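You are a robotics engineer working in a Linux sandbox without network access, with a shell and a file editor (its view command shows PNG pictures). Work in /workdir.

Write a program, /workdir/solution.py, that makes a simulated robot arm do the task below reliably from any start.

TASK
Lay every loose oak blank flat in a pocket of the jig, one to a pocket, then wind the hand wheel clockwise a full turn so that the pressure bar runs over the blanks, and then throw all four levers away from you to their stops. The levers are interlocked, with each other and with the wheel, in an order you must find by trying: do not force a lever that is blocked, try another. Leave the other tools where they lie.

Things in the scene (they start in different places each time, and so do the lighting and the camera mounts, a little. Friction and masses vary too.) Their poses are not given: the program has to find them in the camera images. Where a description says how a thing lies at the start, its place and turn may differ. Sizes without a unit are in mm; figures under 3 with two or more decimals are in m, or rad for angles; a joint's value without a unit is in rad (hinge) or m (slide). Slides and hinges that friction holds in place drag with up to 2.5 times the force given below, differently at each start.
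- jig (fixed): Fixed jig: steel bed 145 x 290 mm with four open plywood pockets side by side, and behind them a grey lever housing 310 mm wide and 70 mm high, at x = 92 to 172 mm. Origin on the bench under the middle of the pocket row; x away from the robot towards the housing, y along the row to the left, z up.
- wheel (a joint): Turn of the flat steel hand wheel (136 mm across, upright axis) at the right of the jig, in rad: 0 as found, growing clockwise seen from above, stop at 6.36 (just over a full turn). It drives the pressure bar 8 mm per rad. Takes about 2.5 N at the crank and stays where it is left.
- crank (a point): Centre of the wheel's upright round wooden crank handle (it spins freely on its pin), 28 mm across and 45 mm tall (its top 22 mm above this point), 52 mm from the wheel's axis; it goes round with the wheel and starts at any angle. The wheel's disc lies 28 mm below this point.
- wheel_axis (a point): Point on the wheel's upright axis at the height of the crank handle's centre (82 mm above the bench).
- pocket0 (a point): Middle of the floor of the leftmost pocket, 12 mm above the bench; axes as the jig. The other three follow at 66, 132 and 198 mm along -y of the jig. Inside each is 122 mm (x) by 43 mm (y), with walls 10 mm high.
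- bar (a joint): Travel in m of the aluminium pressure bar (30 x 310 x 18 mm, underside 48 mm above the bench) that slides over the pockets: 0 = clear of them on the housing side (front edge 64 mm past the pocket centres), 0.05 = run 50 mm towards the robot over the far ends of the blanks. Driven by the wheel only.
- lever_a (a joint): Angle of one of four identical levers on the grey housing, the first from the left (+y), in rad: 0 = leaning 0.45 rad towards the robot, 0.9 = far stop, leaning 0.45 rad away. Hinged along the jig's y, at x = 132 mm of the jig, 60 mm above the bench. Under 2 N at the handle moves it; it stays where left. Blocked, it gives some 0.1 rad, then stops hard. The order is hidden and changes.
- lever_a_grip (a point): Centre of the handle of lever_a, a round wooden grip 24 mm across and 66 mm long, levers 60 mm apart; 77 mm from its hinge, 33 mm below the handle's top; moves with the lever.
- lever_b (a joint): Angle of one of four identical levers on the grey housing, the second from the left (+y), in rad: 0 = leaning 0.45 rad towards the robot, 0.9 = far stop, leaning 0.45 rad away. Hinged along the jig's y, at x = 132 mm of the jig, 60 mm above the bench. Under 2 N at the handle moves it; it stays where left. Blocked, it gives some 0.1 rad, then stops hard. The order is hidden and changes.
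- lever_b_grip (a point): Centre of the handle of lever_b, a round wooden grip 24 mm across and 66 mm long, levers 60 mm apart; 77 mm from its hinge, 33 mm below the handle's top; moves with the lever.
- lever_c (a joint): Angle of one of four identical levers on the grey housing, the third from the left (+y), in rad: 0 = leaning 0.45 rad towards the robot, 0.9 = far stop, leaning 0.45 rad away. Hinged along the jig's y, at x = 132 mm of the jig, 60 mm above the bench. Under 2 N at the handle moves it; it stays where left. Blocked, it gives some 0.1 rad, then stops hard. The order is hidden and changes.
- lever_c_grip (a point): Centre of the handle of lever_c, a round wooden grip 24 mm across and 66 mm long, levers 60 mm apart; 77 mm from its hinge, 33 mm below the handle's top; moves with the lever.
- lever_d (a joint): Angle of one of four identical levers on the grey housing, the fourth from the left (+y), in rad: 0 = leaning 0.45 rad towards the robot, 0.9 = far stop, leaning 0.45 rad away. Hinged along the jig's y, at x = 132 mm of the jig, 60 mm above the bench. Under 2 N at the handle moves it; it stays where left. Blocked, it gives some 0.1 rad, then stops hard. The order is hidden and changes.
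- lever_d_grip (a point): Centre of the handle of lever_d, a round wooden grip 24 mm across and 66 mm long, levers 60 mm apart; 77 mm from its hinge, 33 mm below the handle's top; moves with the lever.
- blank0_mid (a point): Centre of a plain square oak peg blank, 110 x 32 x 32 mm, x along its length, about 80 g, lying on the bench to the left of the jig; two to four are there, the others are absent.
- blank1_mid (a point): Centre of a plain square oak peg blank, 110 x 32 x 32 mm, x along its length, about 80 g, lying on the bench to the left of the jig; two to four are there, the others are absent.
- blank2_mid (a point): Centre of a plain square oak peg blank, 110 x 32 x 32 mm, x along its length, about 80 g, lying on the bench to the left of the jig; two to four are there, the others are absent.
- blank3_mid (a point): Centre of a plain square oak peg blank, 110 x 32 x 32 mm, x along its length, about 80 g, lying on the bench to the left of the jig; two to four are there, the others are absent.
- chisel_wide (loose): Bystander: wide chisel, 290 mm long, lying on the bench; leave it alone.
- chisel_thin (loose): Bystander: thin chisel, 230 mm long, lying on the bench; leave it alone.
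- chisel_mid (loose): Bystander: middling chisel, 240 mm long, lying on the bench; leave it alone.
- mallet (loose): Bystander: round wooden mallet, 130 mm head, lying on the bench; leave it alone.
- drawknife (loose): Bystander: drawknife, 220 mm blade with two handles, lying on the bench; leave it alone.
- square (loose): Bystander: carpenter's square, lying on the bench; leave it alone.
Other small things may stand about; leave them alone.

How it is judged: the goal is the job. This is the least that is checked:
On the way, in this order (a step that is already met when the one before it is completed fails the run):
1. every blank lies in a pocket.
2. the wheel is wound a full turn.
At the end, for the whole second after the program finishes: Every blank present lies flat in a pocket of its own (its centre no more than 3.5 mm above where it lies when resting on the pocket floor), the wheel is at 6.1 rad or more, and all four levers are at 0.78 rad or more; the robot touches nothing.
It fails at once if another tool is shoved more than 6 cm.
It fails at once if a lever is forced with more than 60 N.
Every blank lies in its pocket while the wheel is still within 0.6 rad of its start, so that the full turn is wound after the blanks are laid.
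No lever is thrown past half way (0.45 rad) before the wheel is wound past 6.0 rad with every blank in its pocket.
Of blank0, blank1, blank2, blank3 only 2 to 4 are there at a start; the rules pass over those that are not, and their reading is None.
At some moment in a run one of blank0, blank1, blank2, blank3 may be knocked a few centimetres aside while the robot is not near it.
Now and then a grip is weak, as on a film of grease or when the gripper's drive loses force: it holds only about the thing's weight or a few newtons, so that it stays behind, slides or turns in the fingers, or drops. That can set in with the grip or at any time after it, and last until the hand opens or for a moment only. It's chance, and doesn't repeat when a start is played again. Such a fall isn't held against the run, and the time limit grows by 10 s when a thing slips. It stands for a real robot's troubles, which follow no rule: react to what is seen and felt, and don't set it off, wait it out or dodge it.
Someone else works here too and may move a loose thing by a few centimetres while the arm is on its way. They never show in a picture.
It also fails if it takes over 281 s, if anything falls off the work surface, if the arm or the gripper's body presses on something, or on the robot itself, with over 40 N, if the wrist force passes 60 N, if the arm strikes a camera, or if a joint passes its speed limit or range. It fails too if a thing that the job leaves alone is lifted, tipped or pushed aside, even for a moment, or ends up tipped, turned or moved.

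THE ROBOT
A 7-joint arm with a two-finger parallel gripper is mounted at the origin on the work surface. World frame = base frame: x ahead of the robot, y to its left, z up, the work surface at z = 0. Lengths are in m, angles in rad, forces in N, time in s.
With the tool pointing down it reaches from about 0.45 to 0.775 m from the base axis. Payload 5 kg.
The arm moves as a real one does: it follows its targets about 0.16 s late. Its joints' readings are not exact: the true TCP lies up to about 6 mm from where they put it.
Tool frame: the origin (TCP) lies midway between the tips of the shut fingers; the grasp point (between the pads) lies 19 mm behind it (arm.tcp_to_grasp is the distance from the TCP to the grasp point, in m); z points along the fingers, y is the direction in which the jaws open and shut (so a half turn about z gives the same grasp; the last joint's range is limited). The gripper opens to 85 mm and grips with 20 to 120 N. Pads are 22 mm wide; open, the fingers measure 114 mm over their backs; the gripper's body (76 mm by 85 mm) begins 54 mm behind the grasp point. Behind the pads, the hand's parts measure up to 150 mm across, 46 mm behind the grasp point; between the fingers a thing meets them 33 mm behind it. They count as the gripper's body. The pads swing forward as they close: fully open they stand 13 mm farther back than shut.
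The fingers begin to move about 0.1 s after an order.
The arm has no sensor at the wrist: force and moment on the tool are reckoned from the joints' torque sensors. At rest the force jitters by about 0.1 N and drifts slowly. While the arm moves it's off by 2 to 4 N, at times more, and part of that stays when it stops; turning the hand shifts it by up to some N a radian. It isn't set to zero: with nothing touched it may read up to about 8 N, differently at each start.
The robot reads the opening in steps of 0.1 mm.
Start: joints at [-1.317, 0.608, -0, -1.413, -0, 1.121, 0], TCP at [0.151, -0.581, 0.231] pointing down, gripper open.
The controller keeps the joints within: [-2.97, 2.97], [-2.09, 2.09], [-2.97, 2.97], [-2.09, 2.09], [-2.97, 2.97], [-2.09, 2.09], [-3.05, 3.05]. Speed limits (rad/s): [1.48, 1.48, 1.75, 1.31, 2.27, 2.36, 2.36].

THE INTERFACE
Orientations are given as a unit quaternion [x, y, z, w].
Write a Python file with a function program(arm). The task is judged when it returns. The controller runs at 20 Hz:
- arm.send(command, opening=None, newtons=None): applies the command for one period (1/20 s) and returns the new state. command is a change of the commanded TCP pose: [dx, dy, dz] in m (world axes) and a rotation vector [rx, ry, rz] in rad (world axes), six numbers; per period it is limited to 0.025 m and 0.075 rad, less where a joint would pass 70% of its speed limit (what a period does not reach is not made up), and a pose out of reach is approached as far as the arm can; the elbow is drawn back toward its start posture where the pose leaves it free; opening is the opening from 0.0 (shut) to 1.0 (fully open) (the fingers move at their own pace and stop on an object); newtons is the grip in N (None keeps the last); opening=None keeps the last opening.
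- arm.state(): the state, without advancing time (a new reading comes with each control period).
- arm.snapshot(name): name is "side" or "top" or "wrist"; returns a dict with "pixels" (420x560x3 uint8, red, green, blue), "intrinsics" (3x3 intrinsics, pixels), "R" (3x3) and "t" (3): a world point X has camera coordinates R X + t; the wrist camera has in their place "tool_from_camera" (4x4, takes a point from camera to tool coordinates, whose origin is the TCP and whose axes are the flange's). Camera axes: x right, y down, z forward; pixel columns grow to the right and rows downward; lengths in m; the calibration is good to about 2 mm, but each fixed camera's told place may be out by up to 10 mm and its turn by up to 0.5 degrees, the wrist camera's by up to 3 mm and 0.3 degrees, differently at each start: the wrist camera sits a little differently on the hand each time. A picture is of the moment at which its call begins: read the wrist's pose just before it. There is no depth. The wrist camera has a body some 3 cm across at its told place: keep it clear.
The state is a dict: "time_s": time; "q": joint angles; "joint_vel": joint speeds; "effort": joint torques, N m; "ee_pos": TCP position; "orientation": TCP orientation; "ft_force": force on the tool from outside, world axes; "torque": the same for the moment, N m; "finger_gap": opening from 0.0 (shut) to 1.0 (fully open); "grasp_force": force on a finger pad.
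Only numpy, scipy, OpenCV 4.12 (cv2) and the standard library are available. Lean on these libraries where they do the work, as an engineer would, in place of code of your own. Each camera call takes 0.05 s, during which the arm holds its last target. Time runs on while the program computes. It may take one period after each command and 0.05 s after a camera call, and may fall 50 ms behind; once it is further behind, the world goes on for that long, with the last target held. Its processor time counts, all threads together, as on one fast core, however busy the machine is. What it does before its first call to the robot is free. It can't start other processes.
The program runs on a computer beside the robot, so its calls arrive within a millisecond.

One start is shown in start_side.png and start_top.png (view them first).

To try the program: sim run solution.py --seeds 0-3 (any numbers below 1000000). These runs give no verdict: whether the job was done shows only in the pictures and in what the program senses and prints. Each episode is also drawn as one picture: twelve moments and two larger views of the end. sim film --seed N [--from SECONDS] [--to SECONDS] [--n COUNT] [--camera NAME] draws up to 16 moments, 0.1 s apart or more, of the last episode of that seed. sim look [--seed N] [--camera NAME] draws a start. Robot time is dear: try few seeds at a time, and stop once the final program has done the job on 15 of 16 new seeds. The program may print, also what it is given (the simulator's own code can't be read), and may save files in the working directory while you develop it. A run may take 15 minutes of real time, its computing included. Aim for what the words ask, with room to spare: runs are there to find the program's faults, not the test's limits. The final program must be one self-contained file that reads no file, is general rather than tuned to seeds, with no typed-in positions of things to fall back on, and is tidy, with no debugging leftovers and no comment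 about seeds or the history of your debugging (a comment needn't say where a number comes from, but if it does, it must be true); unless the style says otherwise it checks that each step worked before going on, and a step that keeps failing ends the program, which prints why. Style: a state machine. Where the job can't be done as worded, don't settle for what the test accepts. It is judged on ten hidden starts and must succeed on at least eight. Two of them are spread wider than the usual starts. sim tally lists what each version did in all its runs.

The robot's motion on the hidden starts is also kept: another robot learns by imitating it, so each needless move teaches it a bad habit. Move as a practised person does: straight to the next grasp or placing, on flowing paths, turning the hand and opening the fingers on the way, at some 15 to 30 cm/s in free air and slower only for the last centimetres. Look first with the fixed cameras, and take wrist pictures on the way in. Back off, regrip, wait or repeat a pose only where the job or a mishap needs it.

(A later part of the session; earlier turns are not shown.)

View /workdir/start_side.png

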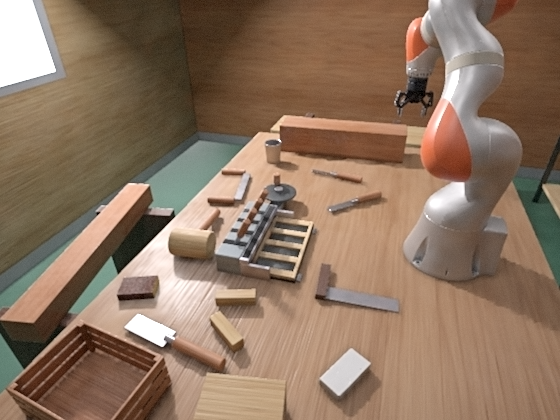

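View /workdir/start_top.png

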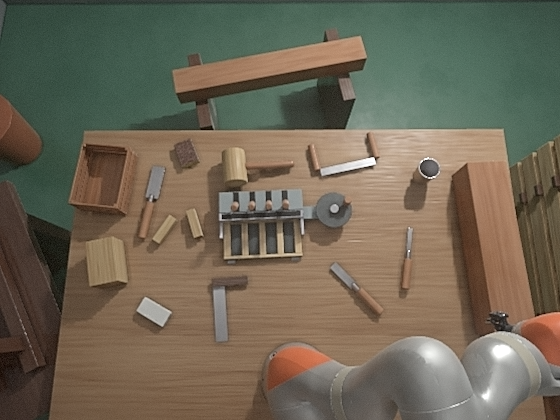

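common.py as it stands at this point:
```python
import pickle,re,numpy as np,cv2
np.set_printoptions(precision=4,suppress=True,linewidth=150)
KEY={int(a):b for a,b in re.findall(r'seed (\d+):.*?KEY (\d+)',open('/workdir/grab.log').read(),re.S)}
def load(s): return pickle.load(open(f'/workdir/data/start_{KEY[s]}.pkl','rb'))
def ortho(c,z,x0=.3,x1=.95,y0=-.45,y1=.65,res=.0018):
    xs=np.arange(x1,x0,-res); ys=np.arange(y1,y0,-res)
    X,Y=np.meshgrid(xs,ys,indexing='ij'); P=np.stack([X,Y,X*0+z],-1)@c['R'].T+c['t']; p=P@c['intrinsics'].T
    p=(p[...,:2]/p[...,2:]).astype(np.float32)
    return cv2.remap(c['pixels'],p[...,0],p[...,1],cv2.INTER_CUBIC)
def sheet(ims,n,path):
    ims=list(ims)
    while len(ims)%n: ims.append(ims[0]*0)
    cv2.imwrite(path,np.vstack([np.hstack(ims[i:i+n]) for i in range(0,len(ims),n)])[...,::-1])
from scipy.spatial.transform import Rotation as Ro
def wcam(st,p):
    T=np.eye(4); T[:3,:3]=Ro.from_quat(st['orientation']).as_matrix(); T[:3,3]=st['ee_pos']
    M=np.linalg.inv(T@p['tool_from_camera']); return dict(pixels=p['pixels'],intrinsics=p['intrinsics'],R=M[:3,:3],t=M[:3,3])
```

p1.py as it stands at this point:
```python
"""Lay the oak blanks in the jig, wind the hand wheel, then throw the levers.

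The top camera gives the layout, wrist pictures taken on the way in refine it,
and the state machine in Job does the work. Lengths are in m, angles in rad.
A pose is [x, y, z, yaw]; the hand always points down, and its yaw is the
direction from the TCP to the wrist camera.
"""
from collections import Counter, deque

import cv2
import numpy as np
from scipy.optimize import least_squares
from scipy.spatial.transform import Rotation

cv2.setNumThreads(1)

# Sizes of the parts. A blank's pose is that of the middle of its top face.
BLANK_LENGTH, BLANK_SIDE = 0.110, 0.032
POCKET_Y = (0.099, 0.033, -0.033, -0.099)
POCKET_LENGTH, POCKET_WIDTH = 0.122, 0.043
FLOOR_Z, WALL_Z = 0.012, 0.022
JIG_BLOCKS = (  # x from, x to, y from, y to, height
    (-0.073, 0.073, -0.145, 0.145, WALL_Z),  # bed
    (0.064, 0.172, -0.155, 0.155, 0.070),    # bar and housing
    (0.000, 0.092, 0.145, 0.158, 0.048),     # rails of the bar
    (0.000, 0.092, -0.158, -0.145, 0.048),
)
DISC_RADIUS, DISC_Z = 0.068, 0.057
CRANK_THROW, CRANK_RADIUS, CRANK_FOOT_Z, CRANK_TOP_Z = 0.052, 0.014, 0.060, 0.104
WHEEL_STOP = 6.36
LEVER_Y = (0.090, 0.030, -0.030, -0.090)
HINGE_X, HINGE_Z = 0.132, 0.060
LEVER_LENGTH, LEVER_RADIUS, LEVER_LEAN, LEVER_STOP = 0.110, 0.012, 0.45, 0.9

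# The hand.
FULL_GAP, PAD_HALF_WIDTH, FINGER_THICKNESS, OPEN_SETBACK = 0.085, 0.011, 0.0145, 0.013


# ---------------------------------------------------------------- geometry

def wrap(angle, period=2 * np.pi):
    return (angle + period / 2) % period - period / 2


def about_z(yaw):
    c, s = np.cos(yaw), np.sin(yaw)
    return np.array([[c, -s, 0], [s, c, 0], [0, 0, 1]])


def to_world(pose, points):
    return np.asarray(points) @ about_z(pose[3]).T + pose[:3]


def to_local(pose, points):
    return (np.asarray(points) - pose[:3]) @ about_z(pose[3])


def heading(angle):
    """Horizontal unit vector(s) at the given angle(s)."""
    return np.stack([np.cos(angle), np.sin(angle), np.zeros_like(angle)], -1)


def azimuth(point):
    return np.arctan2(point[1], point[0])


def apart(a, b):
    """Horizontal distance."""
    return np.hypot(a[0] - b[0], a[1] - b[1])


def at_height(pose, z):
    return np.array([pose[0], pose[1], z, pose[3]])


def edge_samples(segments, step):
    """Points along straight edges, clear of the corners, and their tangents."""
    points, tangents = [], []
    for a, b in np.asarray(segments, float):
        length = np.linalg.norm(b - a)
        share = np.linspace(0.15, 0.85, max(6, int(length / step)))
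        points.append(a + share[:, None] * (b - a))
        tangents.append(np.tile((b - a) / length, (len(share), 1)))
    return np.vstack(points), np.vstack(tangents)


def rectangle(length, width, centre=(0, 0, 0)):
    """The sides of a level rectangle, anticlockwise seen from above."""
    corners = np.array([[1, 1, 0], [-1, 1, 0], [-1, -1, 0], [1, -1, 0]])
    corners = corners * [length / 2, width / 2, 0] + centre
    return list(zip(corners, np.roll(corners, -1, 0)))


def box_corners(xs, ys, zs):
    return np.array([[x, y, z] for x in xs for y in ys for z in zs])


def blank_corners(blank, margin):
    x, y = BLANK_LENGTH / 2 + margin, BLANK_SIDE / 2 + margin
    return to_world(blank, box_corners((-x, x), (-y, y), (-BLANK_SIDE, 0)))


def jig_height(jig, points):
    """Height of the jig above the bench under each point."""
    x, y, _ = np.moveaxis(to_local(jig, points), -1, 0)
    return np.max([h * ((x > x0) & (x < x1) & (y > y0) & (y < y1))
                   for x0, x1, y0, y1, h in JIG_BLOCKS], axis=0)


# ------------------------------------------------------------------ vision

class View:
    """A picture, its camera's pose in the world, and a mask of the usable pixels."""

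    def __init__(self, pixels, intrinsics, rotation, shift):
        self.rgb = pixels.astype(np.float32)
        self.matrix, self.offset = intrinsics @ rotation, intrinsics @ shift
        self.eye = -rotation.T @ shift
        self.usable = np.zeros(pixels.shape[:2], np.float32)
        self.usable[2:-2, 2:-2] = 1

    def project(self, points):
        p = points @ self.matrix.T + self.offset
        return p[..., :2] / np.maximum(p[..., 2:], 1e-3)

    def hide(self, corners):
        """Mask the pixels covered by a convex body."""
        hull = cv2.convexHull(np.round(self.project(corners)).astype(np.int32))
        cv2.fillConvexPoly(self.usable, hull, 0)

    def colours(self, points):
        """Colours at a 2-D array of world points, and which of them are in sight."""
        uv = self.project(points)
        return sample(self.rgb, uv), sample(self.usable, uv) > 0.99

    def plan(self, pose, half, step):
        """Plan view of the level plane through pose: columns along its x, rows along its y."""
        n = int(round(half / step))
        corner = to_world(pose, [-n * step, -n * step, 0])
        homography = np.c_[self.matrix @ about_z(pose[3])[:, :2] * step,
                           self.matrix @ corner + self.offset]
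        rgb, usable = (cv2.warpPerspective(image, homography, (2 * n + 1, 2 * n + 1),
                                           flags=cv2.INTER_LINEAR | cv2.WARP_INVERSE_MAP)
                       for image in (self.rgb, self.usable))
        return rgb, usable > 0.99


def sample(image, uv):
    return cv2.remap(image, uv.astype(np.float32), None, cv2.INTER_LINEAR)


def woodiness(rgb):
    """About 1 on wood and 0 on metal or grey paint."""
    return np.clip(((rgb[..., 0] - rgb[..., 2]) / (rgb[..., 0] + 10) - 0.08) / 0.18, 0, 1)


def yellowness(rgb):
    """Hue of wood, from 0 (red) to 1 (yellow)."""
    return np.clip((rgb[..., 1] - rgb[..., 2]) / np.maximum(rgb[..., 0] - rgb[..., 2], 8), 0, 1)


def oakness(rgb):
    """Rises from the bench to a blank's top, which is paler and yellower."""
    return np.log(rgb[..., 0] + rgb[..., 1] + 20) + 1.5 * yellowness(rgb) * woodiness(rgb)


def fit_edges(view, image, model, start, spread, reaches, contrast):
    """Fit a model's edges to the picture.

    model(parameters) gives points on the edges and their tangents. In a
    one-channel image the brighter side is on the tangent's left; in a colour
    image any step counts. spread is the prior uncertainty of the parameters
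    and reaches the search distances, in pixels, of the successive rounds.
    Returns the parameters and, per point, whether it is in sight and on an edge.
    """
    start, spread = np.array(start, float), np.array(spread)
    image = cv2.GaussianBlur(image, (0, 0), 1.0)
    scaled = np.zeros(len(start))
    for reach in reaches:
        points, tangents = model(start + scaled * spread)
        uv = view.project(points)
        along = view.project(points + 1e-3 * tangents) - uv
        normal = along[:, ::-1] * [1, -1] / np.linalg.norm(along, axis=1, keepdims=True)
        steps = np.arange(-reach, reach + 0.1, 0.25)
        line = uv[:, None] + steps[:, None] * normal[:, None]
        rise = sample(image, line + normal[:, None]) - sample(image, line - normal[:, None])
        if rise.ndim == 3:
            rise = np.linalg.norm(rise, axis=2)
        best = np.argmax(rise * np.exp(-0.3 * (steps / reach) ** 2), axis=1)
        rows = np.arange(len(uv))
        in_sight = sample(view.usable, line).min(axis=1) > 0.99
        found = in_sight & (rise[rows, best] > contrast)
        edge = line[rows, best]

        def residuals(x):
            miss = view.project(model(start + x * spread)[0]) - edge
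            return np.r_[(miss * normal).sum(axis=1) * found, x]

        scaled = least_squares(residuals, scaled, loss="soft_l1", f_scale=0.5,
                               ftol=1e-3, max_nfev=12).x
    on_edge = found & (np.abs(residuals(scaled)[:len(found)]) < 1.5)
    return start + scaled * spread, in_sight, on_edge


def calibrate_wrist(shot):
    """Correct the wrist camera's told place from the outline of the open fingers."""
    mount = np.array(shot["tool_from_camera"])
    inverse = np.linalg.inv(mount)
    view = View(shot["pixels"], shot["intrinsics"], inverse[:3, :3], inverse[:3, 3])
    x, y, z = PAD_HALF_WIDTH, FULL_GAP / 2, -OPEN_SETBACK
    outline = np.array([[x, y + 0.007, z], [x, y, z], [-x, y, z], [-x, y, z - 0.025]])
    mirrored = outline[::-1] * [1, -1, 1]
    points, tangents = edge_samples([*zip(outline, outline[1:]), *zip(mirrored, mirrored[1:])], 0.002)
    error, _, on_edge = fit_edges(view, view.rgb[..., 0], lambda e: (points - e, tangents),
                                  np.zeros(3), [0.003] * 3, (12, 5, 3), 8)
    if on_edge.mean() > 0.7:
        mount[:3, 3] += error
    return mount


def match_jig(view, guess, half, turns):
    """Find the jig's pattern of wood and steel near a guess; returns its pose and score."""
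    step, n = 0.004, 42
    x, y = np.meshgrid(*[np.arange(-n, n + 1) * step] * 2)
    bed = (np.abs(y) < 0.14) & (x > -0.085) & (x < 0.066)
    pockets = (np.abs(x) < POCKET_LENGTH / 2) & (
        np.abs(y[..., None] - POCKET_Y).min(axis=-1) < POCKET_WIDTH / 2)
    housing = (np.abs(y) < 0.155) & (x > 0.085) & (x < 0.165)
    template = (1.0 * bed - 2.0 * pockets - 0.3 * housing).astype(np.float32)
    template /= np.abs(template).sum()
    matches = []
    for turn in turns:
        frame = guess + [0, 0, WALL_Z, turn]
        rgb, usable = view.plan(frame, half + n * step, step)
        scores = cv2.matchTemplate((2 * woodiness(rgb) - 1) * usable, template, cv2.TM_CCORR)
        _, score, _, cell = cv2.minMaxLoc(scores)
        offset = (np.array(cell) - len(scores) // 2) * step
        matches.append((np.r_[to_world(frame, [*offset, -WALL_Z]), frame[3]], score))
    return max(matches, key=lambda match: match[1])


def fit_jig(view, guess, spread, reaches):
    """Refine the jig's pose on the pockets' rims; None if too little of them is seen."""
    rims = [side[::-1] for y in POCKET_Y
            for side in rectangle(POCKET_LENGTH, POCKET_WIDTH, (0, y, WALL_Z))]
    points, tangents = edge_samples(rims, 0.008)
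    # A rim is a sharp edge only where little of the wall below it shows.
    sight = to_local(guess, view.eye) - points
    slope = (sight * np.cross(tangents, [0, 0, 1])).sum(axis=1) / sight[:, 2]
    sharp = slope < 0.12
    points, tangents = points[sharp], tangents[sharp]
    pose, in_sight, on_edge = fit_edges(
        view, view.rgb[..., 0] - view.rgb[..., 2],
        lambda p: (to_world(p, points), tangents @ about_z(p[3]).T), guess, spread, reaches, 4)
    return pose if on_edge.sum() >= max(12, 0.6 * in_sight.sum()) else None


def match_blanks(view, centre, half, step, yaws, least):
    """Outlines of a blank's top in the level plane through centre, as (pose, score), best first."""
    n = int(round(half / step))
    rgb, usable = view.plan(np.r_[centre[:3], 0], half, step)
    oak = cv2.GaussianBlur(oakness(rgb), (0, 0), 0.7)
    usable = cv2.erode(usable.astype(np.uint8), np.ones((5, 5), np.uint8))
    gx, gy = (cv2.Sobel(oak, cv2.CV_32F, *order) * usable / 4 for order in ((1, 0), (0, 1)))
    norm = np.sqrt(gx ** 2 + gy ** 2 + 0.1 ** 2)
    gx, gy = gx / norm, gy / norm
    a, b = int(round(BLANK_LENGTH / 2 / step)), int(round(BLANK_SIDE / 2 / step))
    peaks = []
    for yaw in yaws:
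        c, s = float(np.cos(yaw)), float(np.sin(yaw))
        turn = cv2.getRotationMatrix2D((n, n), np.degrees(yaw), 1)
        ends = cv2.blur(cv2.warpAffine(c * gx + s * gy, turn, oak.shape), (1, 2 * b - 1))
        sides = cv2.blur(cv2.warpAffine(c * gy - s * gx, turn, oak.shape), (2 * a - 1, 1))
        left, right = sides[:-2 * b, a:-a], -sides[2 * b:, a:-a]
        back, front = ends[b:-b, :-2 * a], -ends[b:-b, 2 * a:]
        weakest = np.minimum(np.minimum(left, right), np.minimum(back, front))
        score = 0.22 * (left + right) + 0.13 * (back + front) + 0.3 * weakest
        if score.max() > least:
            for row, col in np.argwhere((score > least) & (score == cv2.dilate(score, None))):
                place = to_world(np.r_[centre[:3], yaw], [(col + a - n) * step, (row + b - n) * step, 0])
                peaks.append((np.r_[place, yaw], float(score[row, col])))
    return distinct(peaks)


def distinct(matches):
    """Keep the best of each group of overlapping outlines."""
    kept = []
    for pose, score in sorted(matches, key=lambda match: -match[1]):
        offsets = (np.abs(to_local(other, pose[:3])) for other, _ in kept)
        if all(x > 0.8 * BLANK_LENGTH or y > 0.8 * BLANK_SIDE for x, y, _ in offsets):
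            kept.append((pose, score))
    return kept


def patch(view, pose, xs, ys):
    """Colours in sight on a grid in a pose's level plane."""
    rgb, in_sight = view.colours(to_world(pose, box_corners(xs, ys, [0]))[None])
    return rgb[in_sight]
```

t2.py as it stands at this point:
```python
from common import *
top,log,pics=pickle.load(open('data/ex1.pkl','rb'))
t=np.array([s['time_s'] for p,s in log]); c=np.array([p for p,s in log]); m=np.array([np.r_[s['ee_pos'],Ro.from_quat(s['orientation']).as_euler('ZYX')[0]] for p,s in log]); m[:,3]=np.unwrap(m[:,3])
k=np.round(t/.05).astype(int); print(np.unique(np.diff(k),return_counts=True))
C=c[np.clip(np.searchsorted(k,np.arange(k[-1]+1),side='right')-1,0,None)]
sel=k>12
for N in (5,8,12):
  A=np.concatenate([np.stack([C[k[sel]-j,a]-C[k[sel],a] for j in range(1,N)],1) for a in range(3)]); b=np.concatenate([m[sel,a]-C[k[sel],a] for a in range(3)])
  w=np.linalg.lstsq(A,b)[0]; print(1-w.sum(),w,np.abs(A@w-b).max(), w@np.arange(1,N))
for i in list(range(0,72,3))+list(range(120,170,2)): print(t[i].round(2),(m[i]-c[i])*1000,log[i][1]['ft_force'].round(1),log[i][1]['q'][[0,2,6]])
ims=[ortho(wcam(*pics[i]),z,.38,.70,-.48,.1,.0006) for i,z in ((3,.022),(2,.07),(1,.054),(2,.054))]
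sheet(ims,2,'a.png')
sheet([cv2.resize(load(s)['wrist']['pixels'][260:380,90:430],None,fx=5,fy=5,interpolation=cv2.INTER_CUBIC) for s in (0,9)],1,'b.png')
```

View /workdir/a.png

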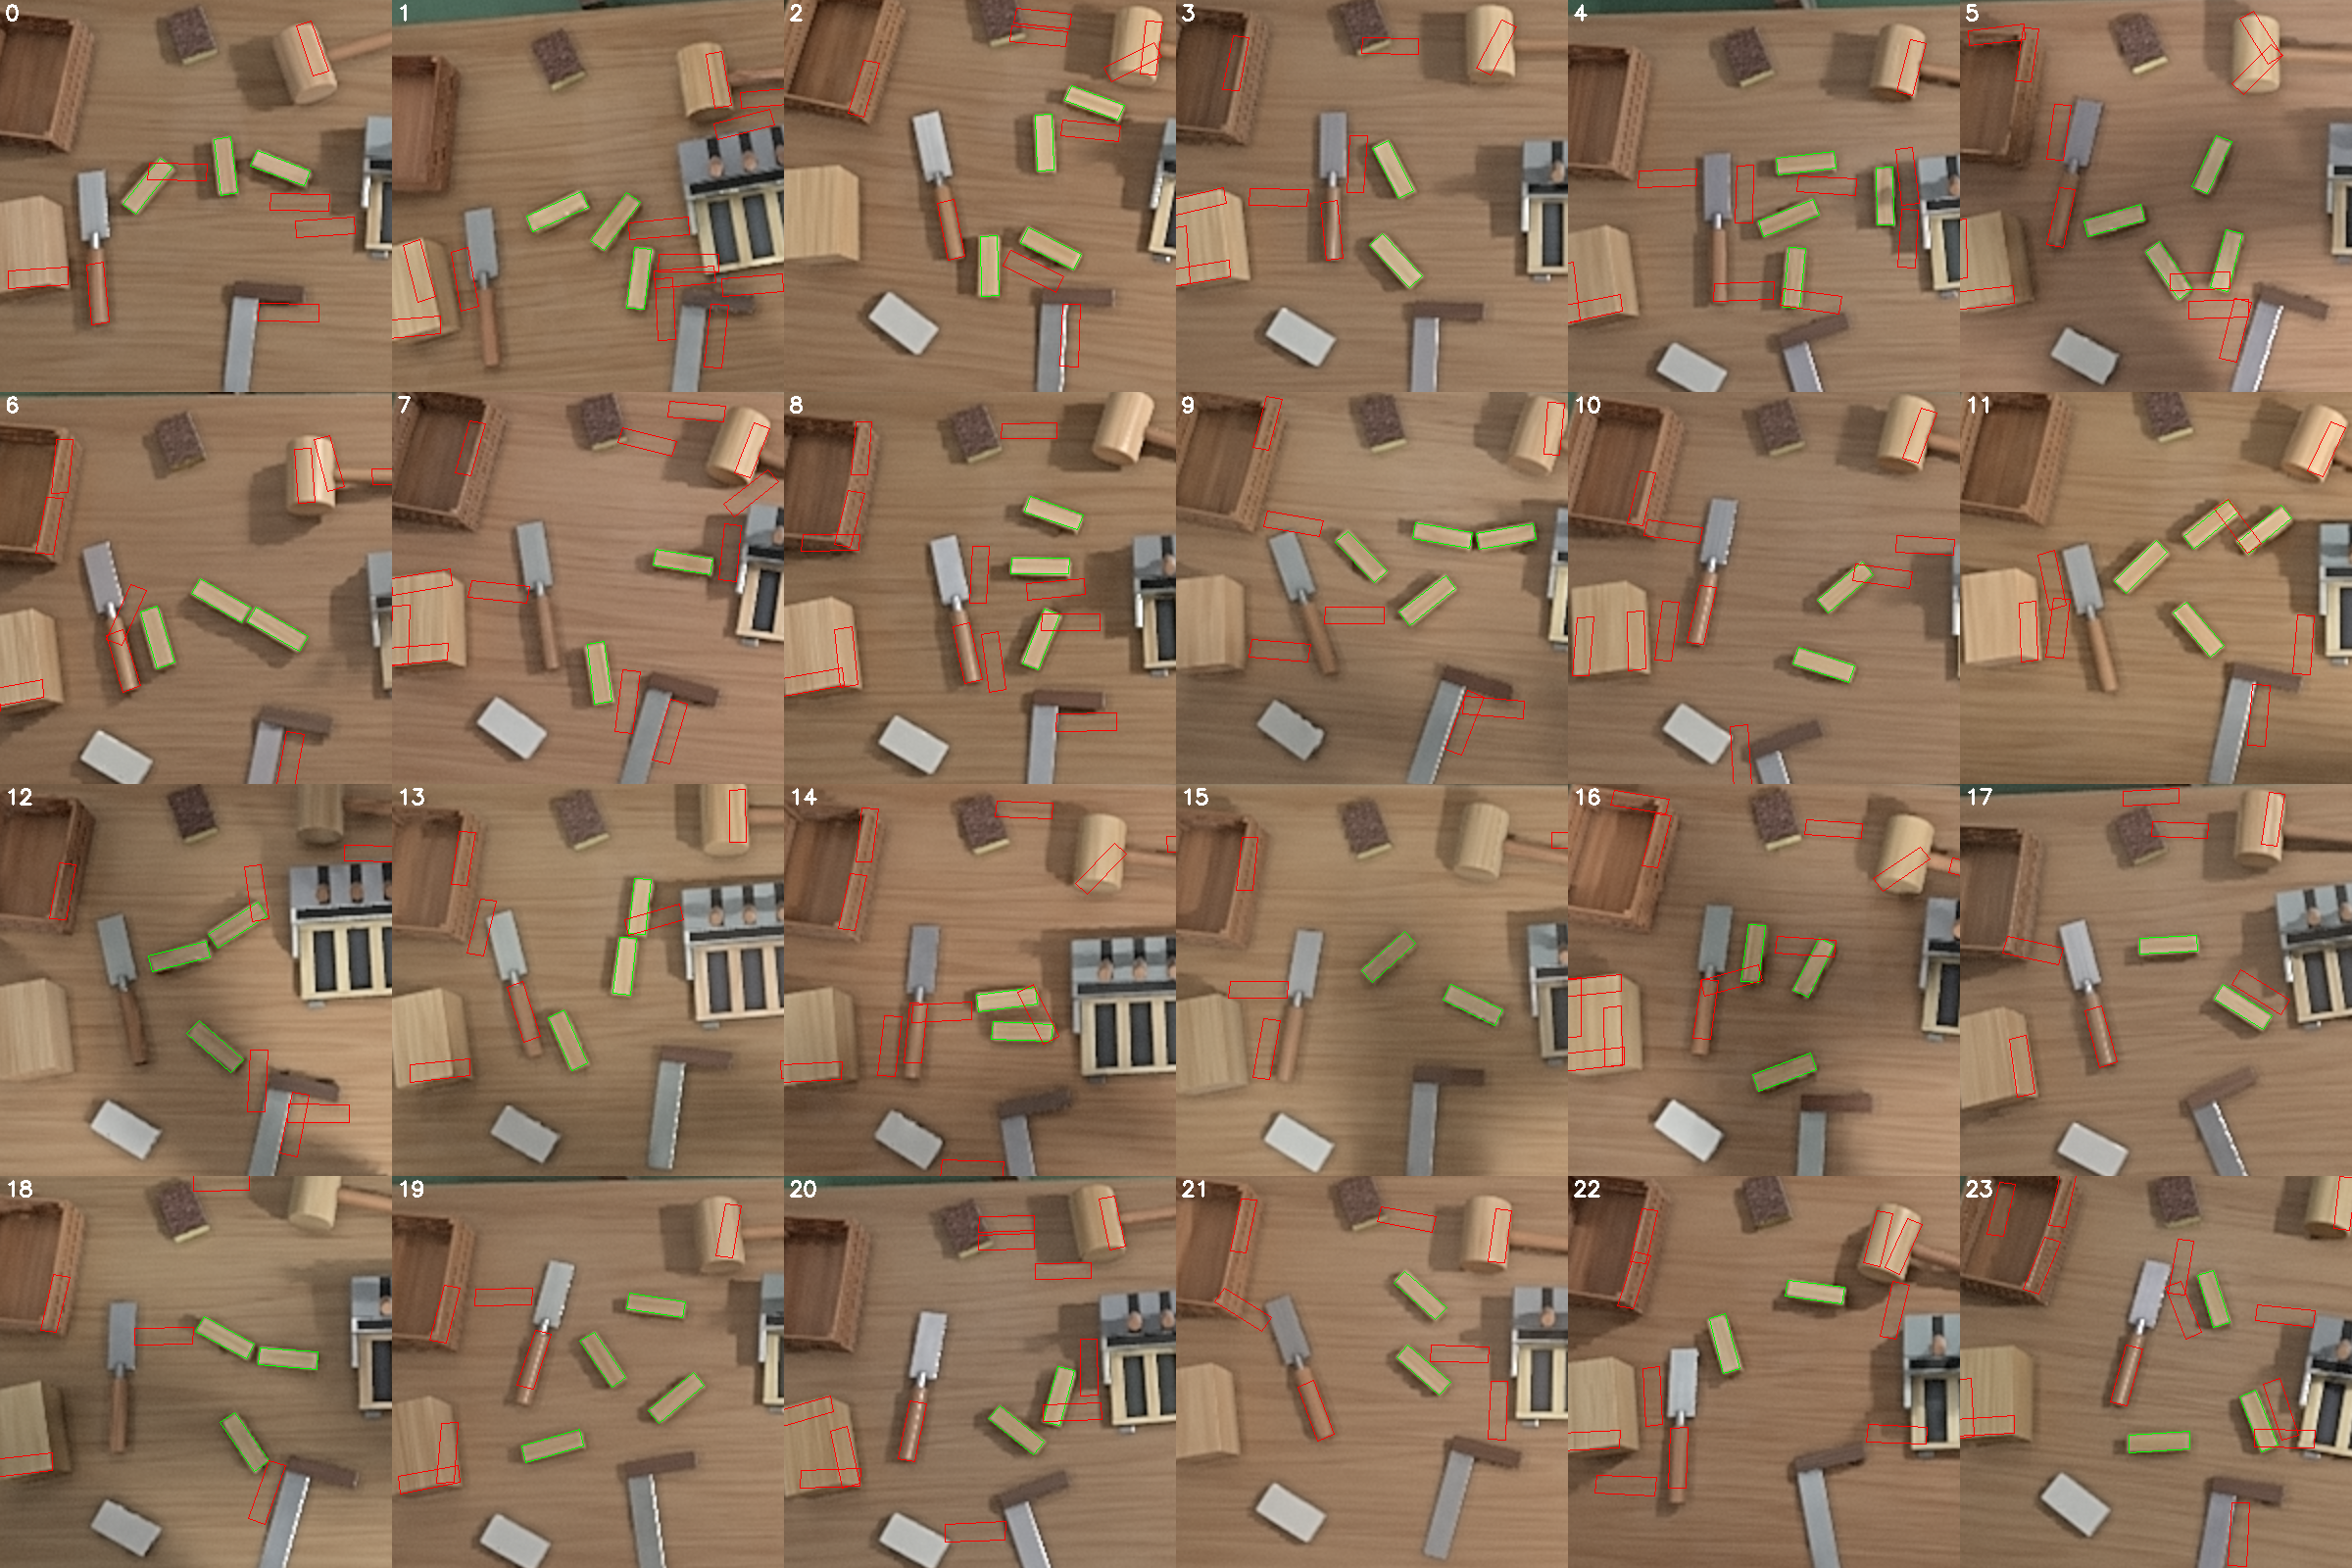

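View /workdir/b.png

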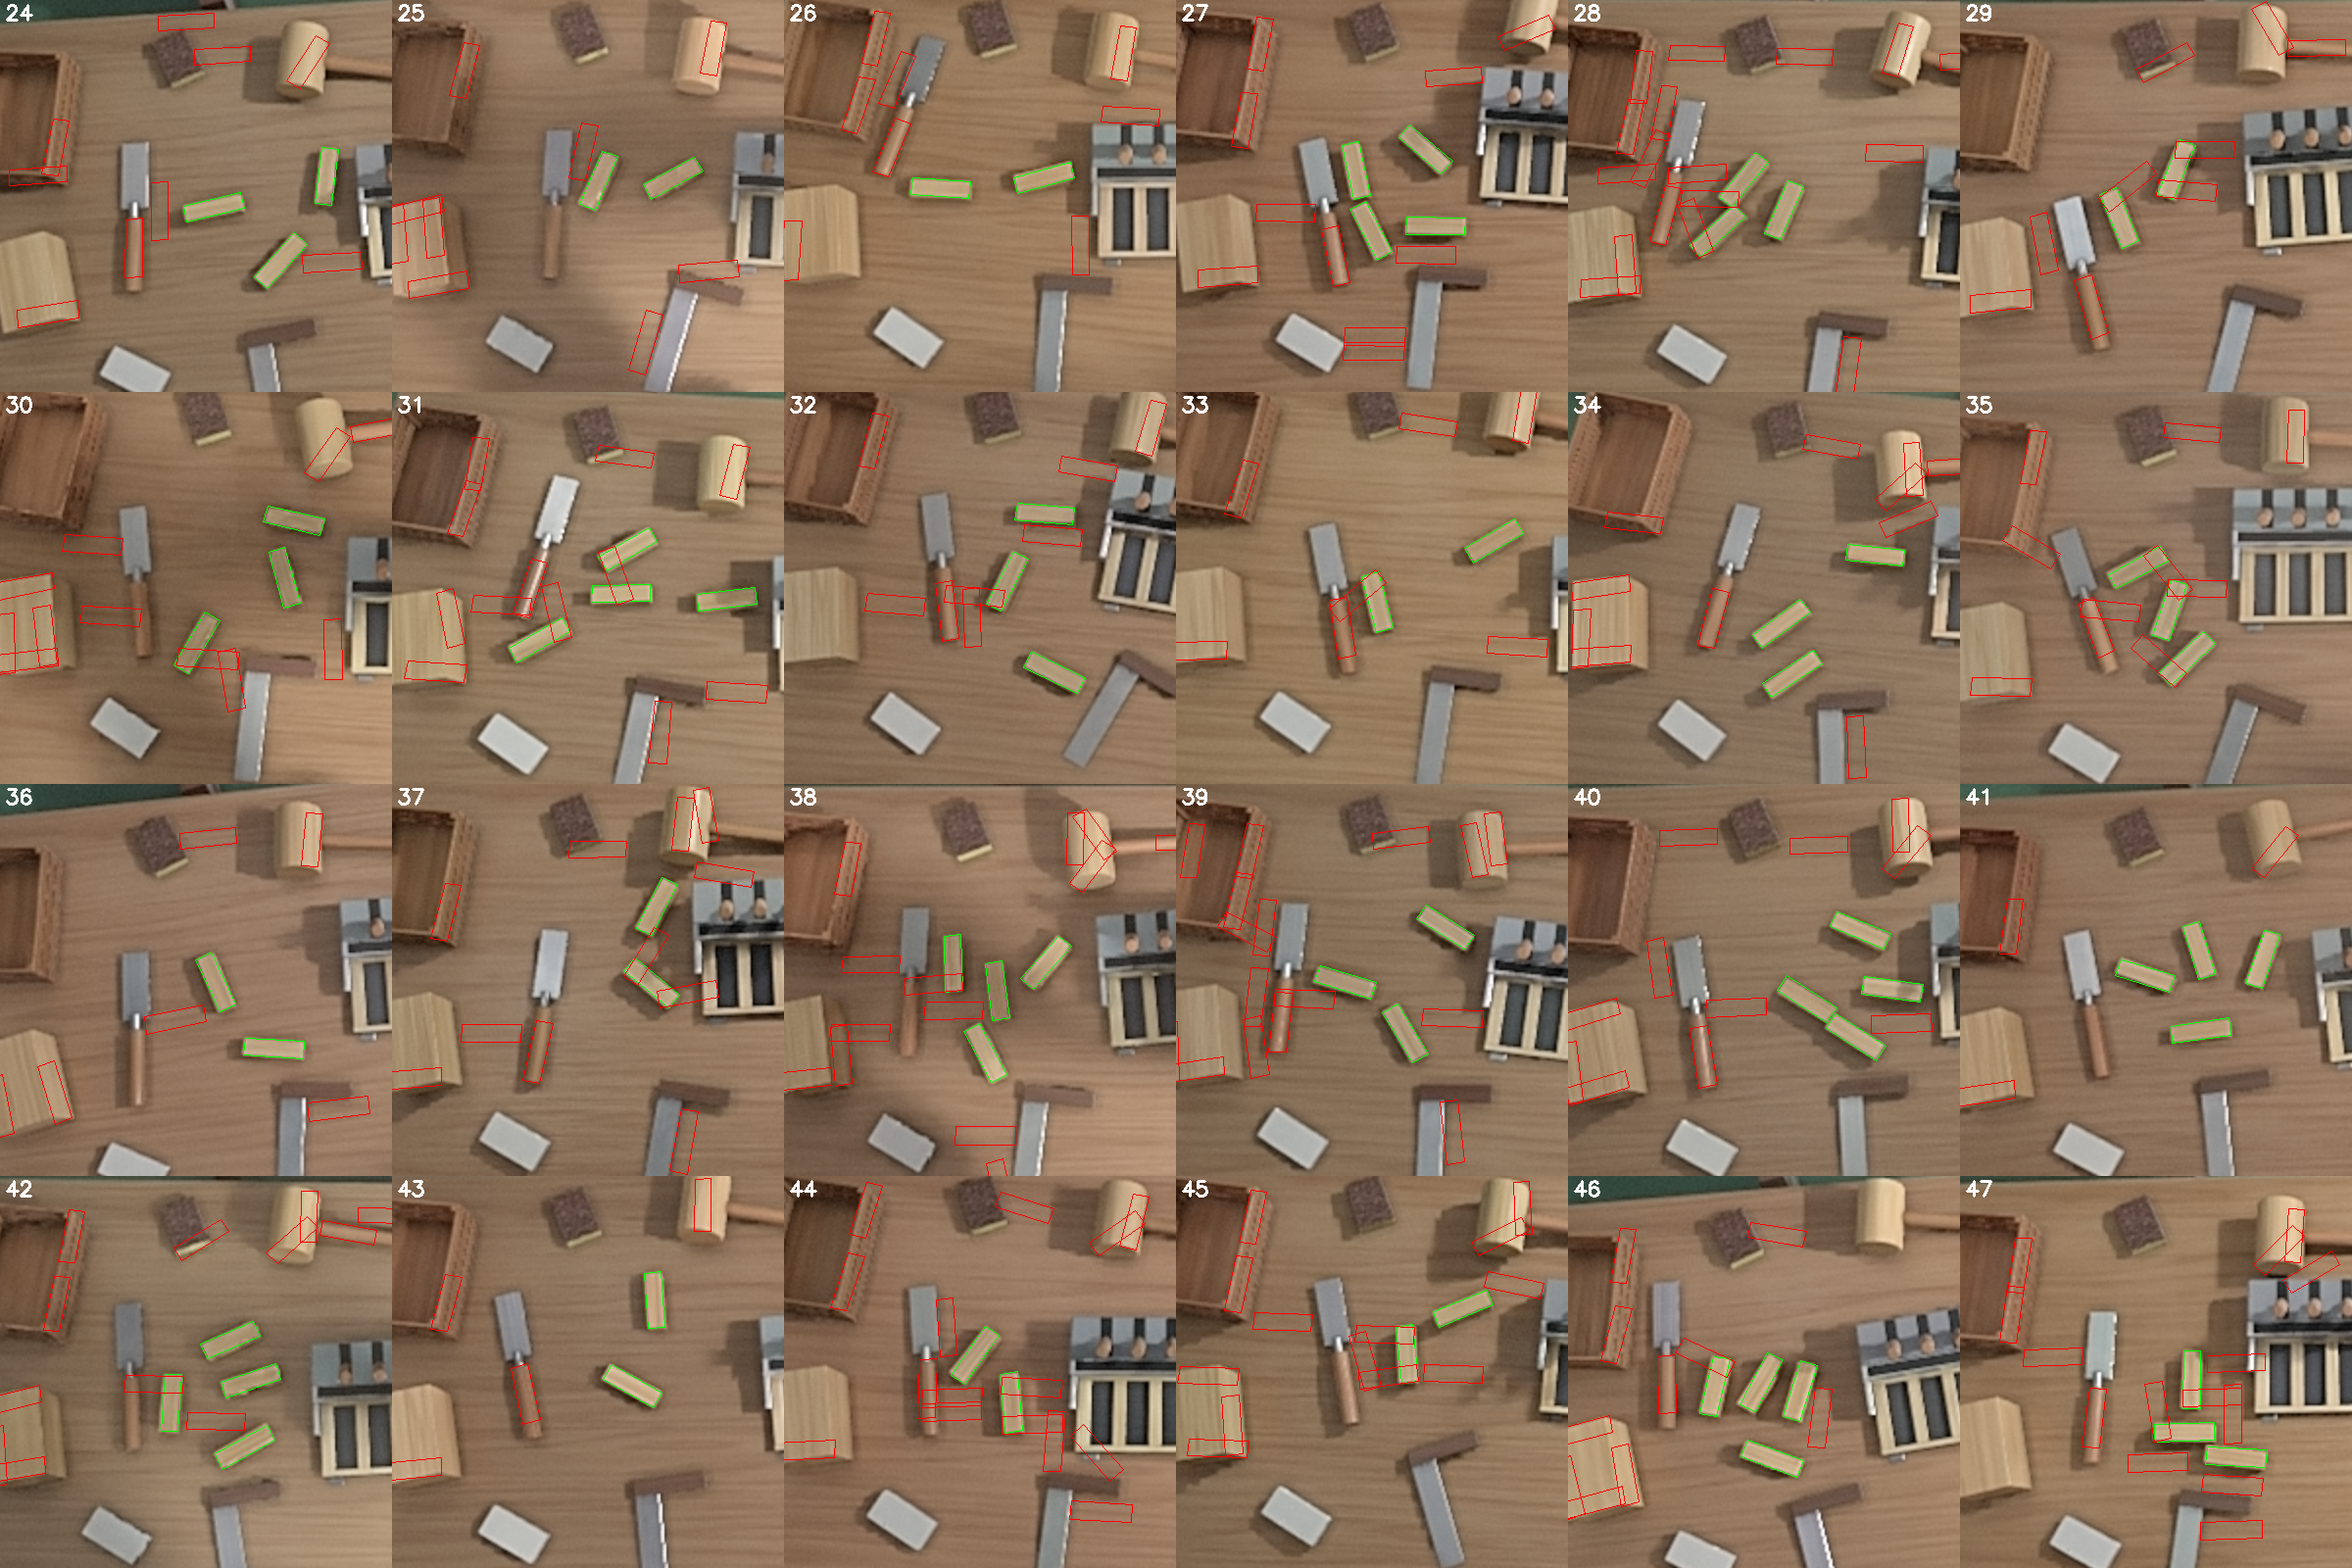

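```bash
cd /workdir; python3 - <<'E'
s=open('p1.py').read()
s=s.replace("[[x, y + 0.007, z], [x, y, z], [-x, y, z], [-x, y, z - 0.025]]","[[-x, y, z - 0.025], [-x, y, z], [x, y, z], [x, y + 0.007, z]]")
s+='''

def find_blanks(view, centre, half, step, yaws=ALL_YAWS):
    """Blanks whose tops lie near the level of centre, as (pose, score), best first."""
    blanks = []
    for pose, score in match_blanks(view, centre, half, step, yaws, 0.5):
        top = patch(view, pose, np.linspace(-0.045, 0.045, 15), (-0.008, 0, 0.008))
        beside = patch(view, pose, np.linspace(-0.07, 0.07, 15), (-0.045, -0.035, 0.035, 0.045))
        beside = beside[woodiness(beside) > 0.9]
        if len(top) == 0 or woodiness(top).mean() < 0.7:
            continue
        # Oak is yellower than the bench; the tools' handles are redder.
        tint = np.median(yellowness(top)) - np.median(yellowness(beside)) if len(beside) else 0
        if score + 2 * np.clip(tint, -0.04, 0.04) > 0.66:
            blanks.append((pose, score))
    return blanks


def fit_blank(view, guess, height_spread):
    """Refine a blank's pose on the outline of its top; None if the outline is not there."""
    points, tangents = edge_samples(rectangle(BLANK_LENGTH, BLANK_SIDE), 0.004)
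    pose, in_sight, on_edge = fit_edges(
        view, oakness(view.rgb), lambda p: (to_world(p, points), tangents @ about_z(p[3]).T),
        guess, (0.003, 0.003, height_spread, 0.05), (5, 3), 0.02)
    return pose if on_edge.sum() >= max(20, 0.5 * in_sight.sum()) else None


def match_wheel(view, jig):
    """The wheel's axis: the middle of the disc of steel to the right of the jig."""
    step, n = 0.003, 30
    radius = np.hypot(*np.meshgrid(*[np.arange(-n, n + 1) * step] * 2))
    template = np.where(radius < DISC_RADIUS, -1, radius < n * step).astype(np.float32)
    frame = np.r_[to_world(jig, [0.05, -0.3, DISC_Z]), jig[3]]
    rgb, usable = view.plan(frame, 0.2, step)
    scores = cv2.matchTemplate((2 * woodiness(rgb) - 1) * usable, template, cv2.TM_CCORR)
    _, score, _, cell = cv2.minMaxLoc(scores / np.abs(template).sum())
    offset = (np.array(cell) - len(scores) // 2) * step
    return to_world(frame, [*offset, -DISC_Z]) if score > 0.4 else None


def fit_wheel(view, guess):
    """The wheel's axis and the crank's bearing from it; None if they are not made out."""
    ring = heading(np.linspace(0, 2 * np.pi, 90, endpoint=False))
    tangents = np.cross(ring, [0, 0, 1])
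    wood = woodiness(view.rgb)
    axis, in_sight, on_edge = fit_edges(
        view, wood, lambda p: (p + DISC_RADIUS * ring + [0, 0, DISC_Z], tangents),
        guess, (0.005, 0.005, 0.0002), (14, 6), 0.1)
    axis, in_sight, on_edge = fit_edges(
        view, view.rgb, lambda p: (p + DISC_RADIUS * ring + [0, 0, DISC_Z], tangents),
        axis, (0.002, 0.002, 0.0002), (3,), 6)
    if on_edge.sum() < max(20, 0.4 * in_sight.sum()):
        return None

    # The crank is the wood that stands on the disc.
    feet = axis + CRANK_THROW * ring + [0, 0, CRANK_FOOT_Z + 0.003]
    rgb, in_sight = view.colours(feet[:, None] + 0.9 * CRANK_RADIUS * ring[::5])
    share = (woodiness(rgb) * in_sight).mean(axis=1)
    if share.max() < 0.6:
        return None
    tops = feet + [0, 0, CRANK_TOP_Z - CRANK_FOOT_Z - 0.003]
    rgb, in_sight = view.colours(tops[:, None] + 0.9 * CRANK_RADIUS * ring[::5])
    best = np.argmax(share + (woodiness(rgb) * in_sight).mean(axis=1))
    top, in_sight, on_edge = fit_edges(
        view, view.rgb, lambda p: (p + CRANK_RADIUS * ring[::2], tangents[::2]),
        tops[best], (0.002, 0.002, 0.0002), (7, 3), 6)
    if on_edge.mean() < 0.4 or abs(apart(top, axis) - CRANK_THROW) > 0.005:
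        return None
    return axis, azimuth(top - axis)
'''
s=s.replace("# The hand.","ALL_YAWS = np.linspace(0, np.pi, 36, endpoint=False)\n\n# The hand.")
open('p1.py','w').write(s)
E
cat > t4.py <<'E'
from common import *
from p1 import *
import time
V=lambda c:View(c['pixels'],c['intrinsics'],c['R'],c['t'])
E=[];W=[];J=[];N=[]
for s in range(48):
    d=load(s); e=(calibrate_wrist(d['wrist'])-d['wrist']['tool_from_camera'])[:3,3]*1000;E.append(e)
    v=V(d['top'])
    j,sc=match_jig(v,np.array([.55,0,0,0]),.3,np.arange(-.6,.61,.06)); j=fit_jig(v,j,[.01,.01,1e-4,.05],(2,1.5)); J.append(np.r_[j,sc])
    W.append(to_local(j,match_wheel(v,j)))
    b=[(p,x) for p,x in find_blanks(v,np.array([.5,.35,.032]),.42,.0032) if jig_height(j,p[:3])==0]; N.append((len(b),round(b[-1][1],2)))
print(np.array(E).round(1).T,np.mean(E,0),np.std(E,0)); print(np.mean(W,0),np.std(W,0),np.ptp(W,axis=0)); print(np.min(J,0),np.max(J,0)); print(N)
top,log,pics=pickle.load(open('data/ex1.pkl','rb'))
M=calibrate_wrist(load(0)['wrist']); print(J[0])
for i,(st,p) in enumerate(pics):
    p['tool_from_camera']=M; v=V(wcam(st,p)); t=time.time()
    if i<7:
        j,sc=match_jig(v,J[0][:4],.028,[0]); j=fit_jig(v,j,[.005,.005,.005,.03],(5,3)); t1=time.time(); w=fit_wheel(v,to_world(j,W[0])) if j is not None else None
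        print(i,sc,j,w,None if w is None else to_local(j,w[0]),t1-t,time.time()-t1)
    else:
        print(i,[(fit_blank(v,b,.001),round(x,2)) for b,x in find_blanks(v,np.array([.57,.3,.032]),.15,.002)],time.time()-t)
ring=heading(np.linspace(0,6.28,60));tg=np.cross(ring,[0,0,1])
for r,z in((.015,.075),(.068,.057)):
 for zz in (z-.005,z,z+.005):
  for i in (1,2):
    v=V(wcam(*pics[i])); a=fit_wheel(v,to_world(J[0][:4],W[0])) or (to_world(J[0][:4],W[0]),)
    print(r,zz,i,fit_edges(v,v.rgb,lambda p:(np.r_[p[:2],zz]+p[2]*ring,tg),np.r_[a[0][:2],r],[.005]*3,(6,3,2),6)[0])
E
python3 t4.py
```

```text
[[ 2.3  1.8  0.   1.   0.5 -1.8  0.7  1.1  0.   0.9  2.8  3.2 -0.3  0.4  1.7  0.2  2.2  0.   2.9  0.   0.9 -0.1  2.   1.4 -1.2  1.8  3.   0.9 -0.3
   2.3  2.1  0.   0.  -1.5  2.6  0.   0.6  1.7  1.9 -0.1  1.5 -0.6  1.  -1.   0.   2.4 -1.6  0. ]
 [-0.8  2.1  0.   0.1  0.1 -0.4 -0.8  1.   0.  -1.2  2.1 -0.9  0.4 -1.5 -0.5  2.8  0.6  0.  -0.4  0.   0.1  0.1 -0.3 -0.1  2.5  1.9  0.7 -1.6  1.5
  -0.1  0.   0.   0.   0.2  1.2  0.  -1.   0.8 -0.4 -1.1  2.1  0.2  1.4  0.3  0.   0.3  0.3  0. ]
 [ 3.9  3.6  0.   4.   0.5  1.6  5.3  3.5  0.   3.5  1.3  2.   4.9  3.6  3.9  4.7  4.6  0.   4.7  0.   4.   3.5  2.1  5.3  1.8  3.8  3.9  1.8  1.6
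   4.1  2.1  0.   0.   2.   3.4  0.   1.5  1.   4.2  2.8  0.7  4.9  3.4  3.   0.   2.2  2.7  0. ]] [0.8219 0.2456 2.534 ] [1.2734 0.9978 1.6906]
[ 0.0885 -0.2674 -0.    ] [0.0025 0.0035 0.    ] [0.012 0.015 0.   ]
[ 0.4179 -0.1125 -0.     -0.1007  0.4549] [0.5713 0.095  0.     0.0837 0.6103]
[(3, 0.9), (3, 0.92), (4, 0.84), (2, 0.91), (4, 0.9), (4, 0.92), (3, 0.89), (2, 0.91), (3, 0.86), (4, 0.74), (2, 0.9), (4, 0.84), (3, 0.81), (3, 0.89), (2, 0.92), (2, 0.8), (3, 0.89), (2, 0.89), (3, 0.9), (4, 0.86), (2, 0.87), (2, 0.83), (2, 0.92), (3, 0.86), (3, 0.91), (2, 0.9), (2, 0.91), (4, 0.9), (3, 0.84), (2, 0.92), (3, 0.9), (4, 0.9), (3, 0.89), (2, 0.84), (3, 0.92), (3, 0.88), (2, 0.9), (2, 0.92), (4, 0.88), (3, 0.87), (4, 0.77), (4, 0.89), (4, 0.86), (2, 0.92), (2, 0.91), (2, 0.93), (4, 0.89), (3, 0.88)]
[ 0.4868 -0.081  -0.     -0.0392  0.5601]
0 0.2198297381401062 None None None 0.010924816131591797 3.5762786865234375e-06
1 0.34605661034584045 [ 0.4868 -0.0773 -0.0076 -0.0147] (array([ 0.5704, -0.3498, -0.0131]), np.float64(1.672248693002319)) [ 0.0876 -0.2712 -0.0056] 0.006834506988525391 0.011896371841430664
2 0.6662890911102295 [ 0.4835 -0.0781 -0.0062 -0.0149] (array([ 0.572 , -0.3512, -0.012 ]), np.float64(1.6927963892189835)) [ 0.0926 -0.2717 -0.0058] 0.008617877960205078 0.018169403076171875
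3 0.6957255601882935 [ 0.4838 -0.0783 -0.0051 -0.0163] (array([ 0.5686, -0.3493, -0.0051]), np.float64(1.684528082484674)) [ 0.0892 -0.2696 -0.    ] 0.010869741439819336 0.013038158416748047
4 0.6798191666603088 [ 0.4842 -0.0795 -0.0056 -0.0171] None None 0.00797724723815918 0.0047454833984375
5 0.6668292284011841 [ 0.4844 -0.0796 -0.0041 -0.0199] None None 0.010131120681762695 0.005334138870239258
6 0.5090868473052979 [ 0.485  -0.0798 -0.0031 -0.02  ] None None 0.010221719741821289 0.004662513732910156
7 [(array([0.5614, 0.2297, 0.0291, 1.2161]), 0.9), (array([0.5619, 0.3338, 0.0325, 0.179 ]), 0.68)] 0.026011943817138672
8 [(array([0.5631, 0.2303, 0.0278, 1.2136]), 0.82), (array([0.5644, 0.3294, 0.0314, 0.1718]), 0.64)] 0.02477550506591797
9 [(None, 0.68), (array([0.564 , 0.2312, 0.0255, 1.2127]), 0.67)] 0.02564072608947754
10 [(None, 0.64)] 0.018993377685546875
11 [(array([0.5666, 0.3309, 0.0435, 0.1949]), 0.7)] 0.020615816116333008
0.015 0.06999999999999999 1 [ 0.5672 -0.3491  0.015 ]
0.015 0.06999999999999999 2 [ 0.5667 -0.3452  0.0145]
0.015 0.075 1 [ 0.5657 -0.3486  0.0147]
0.015 0.075 2 [ 0.566  -0.3443  0.0139]
0.015 0.08 1 [ 0.5642 -0.3482  0.0145]
0.015 0.08 2 [ 0.5695 -0.3516  0.0115]
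0.068 0.052000000000000005 1 [ 0.568  -0.3489  0.0667]
0.068 0.052000000000000005 2 [ 0.5692 -0.3473  0.0662]
0.068 0.057 1 [ 0.5666 -0.3485  0.0657]
0.068 0.057 2 [ 0.5698 -0.3457  0.0671]
0.068 0.062 1 [ 0.5652 -0.3481  0.0648]
0.068 0.062 2 [ 0.5704 -0.3465  0.069 ]
```

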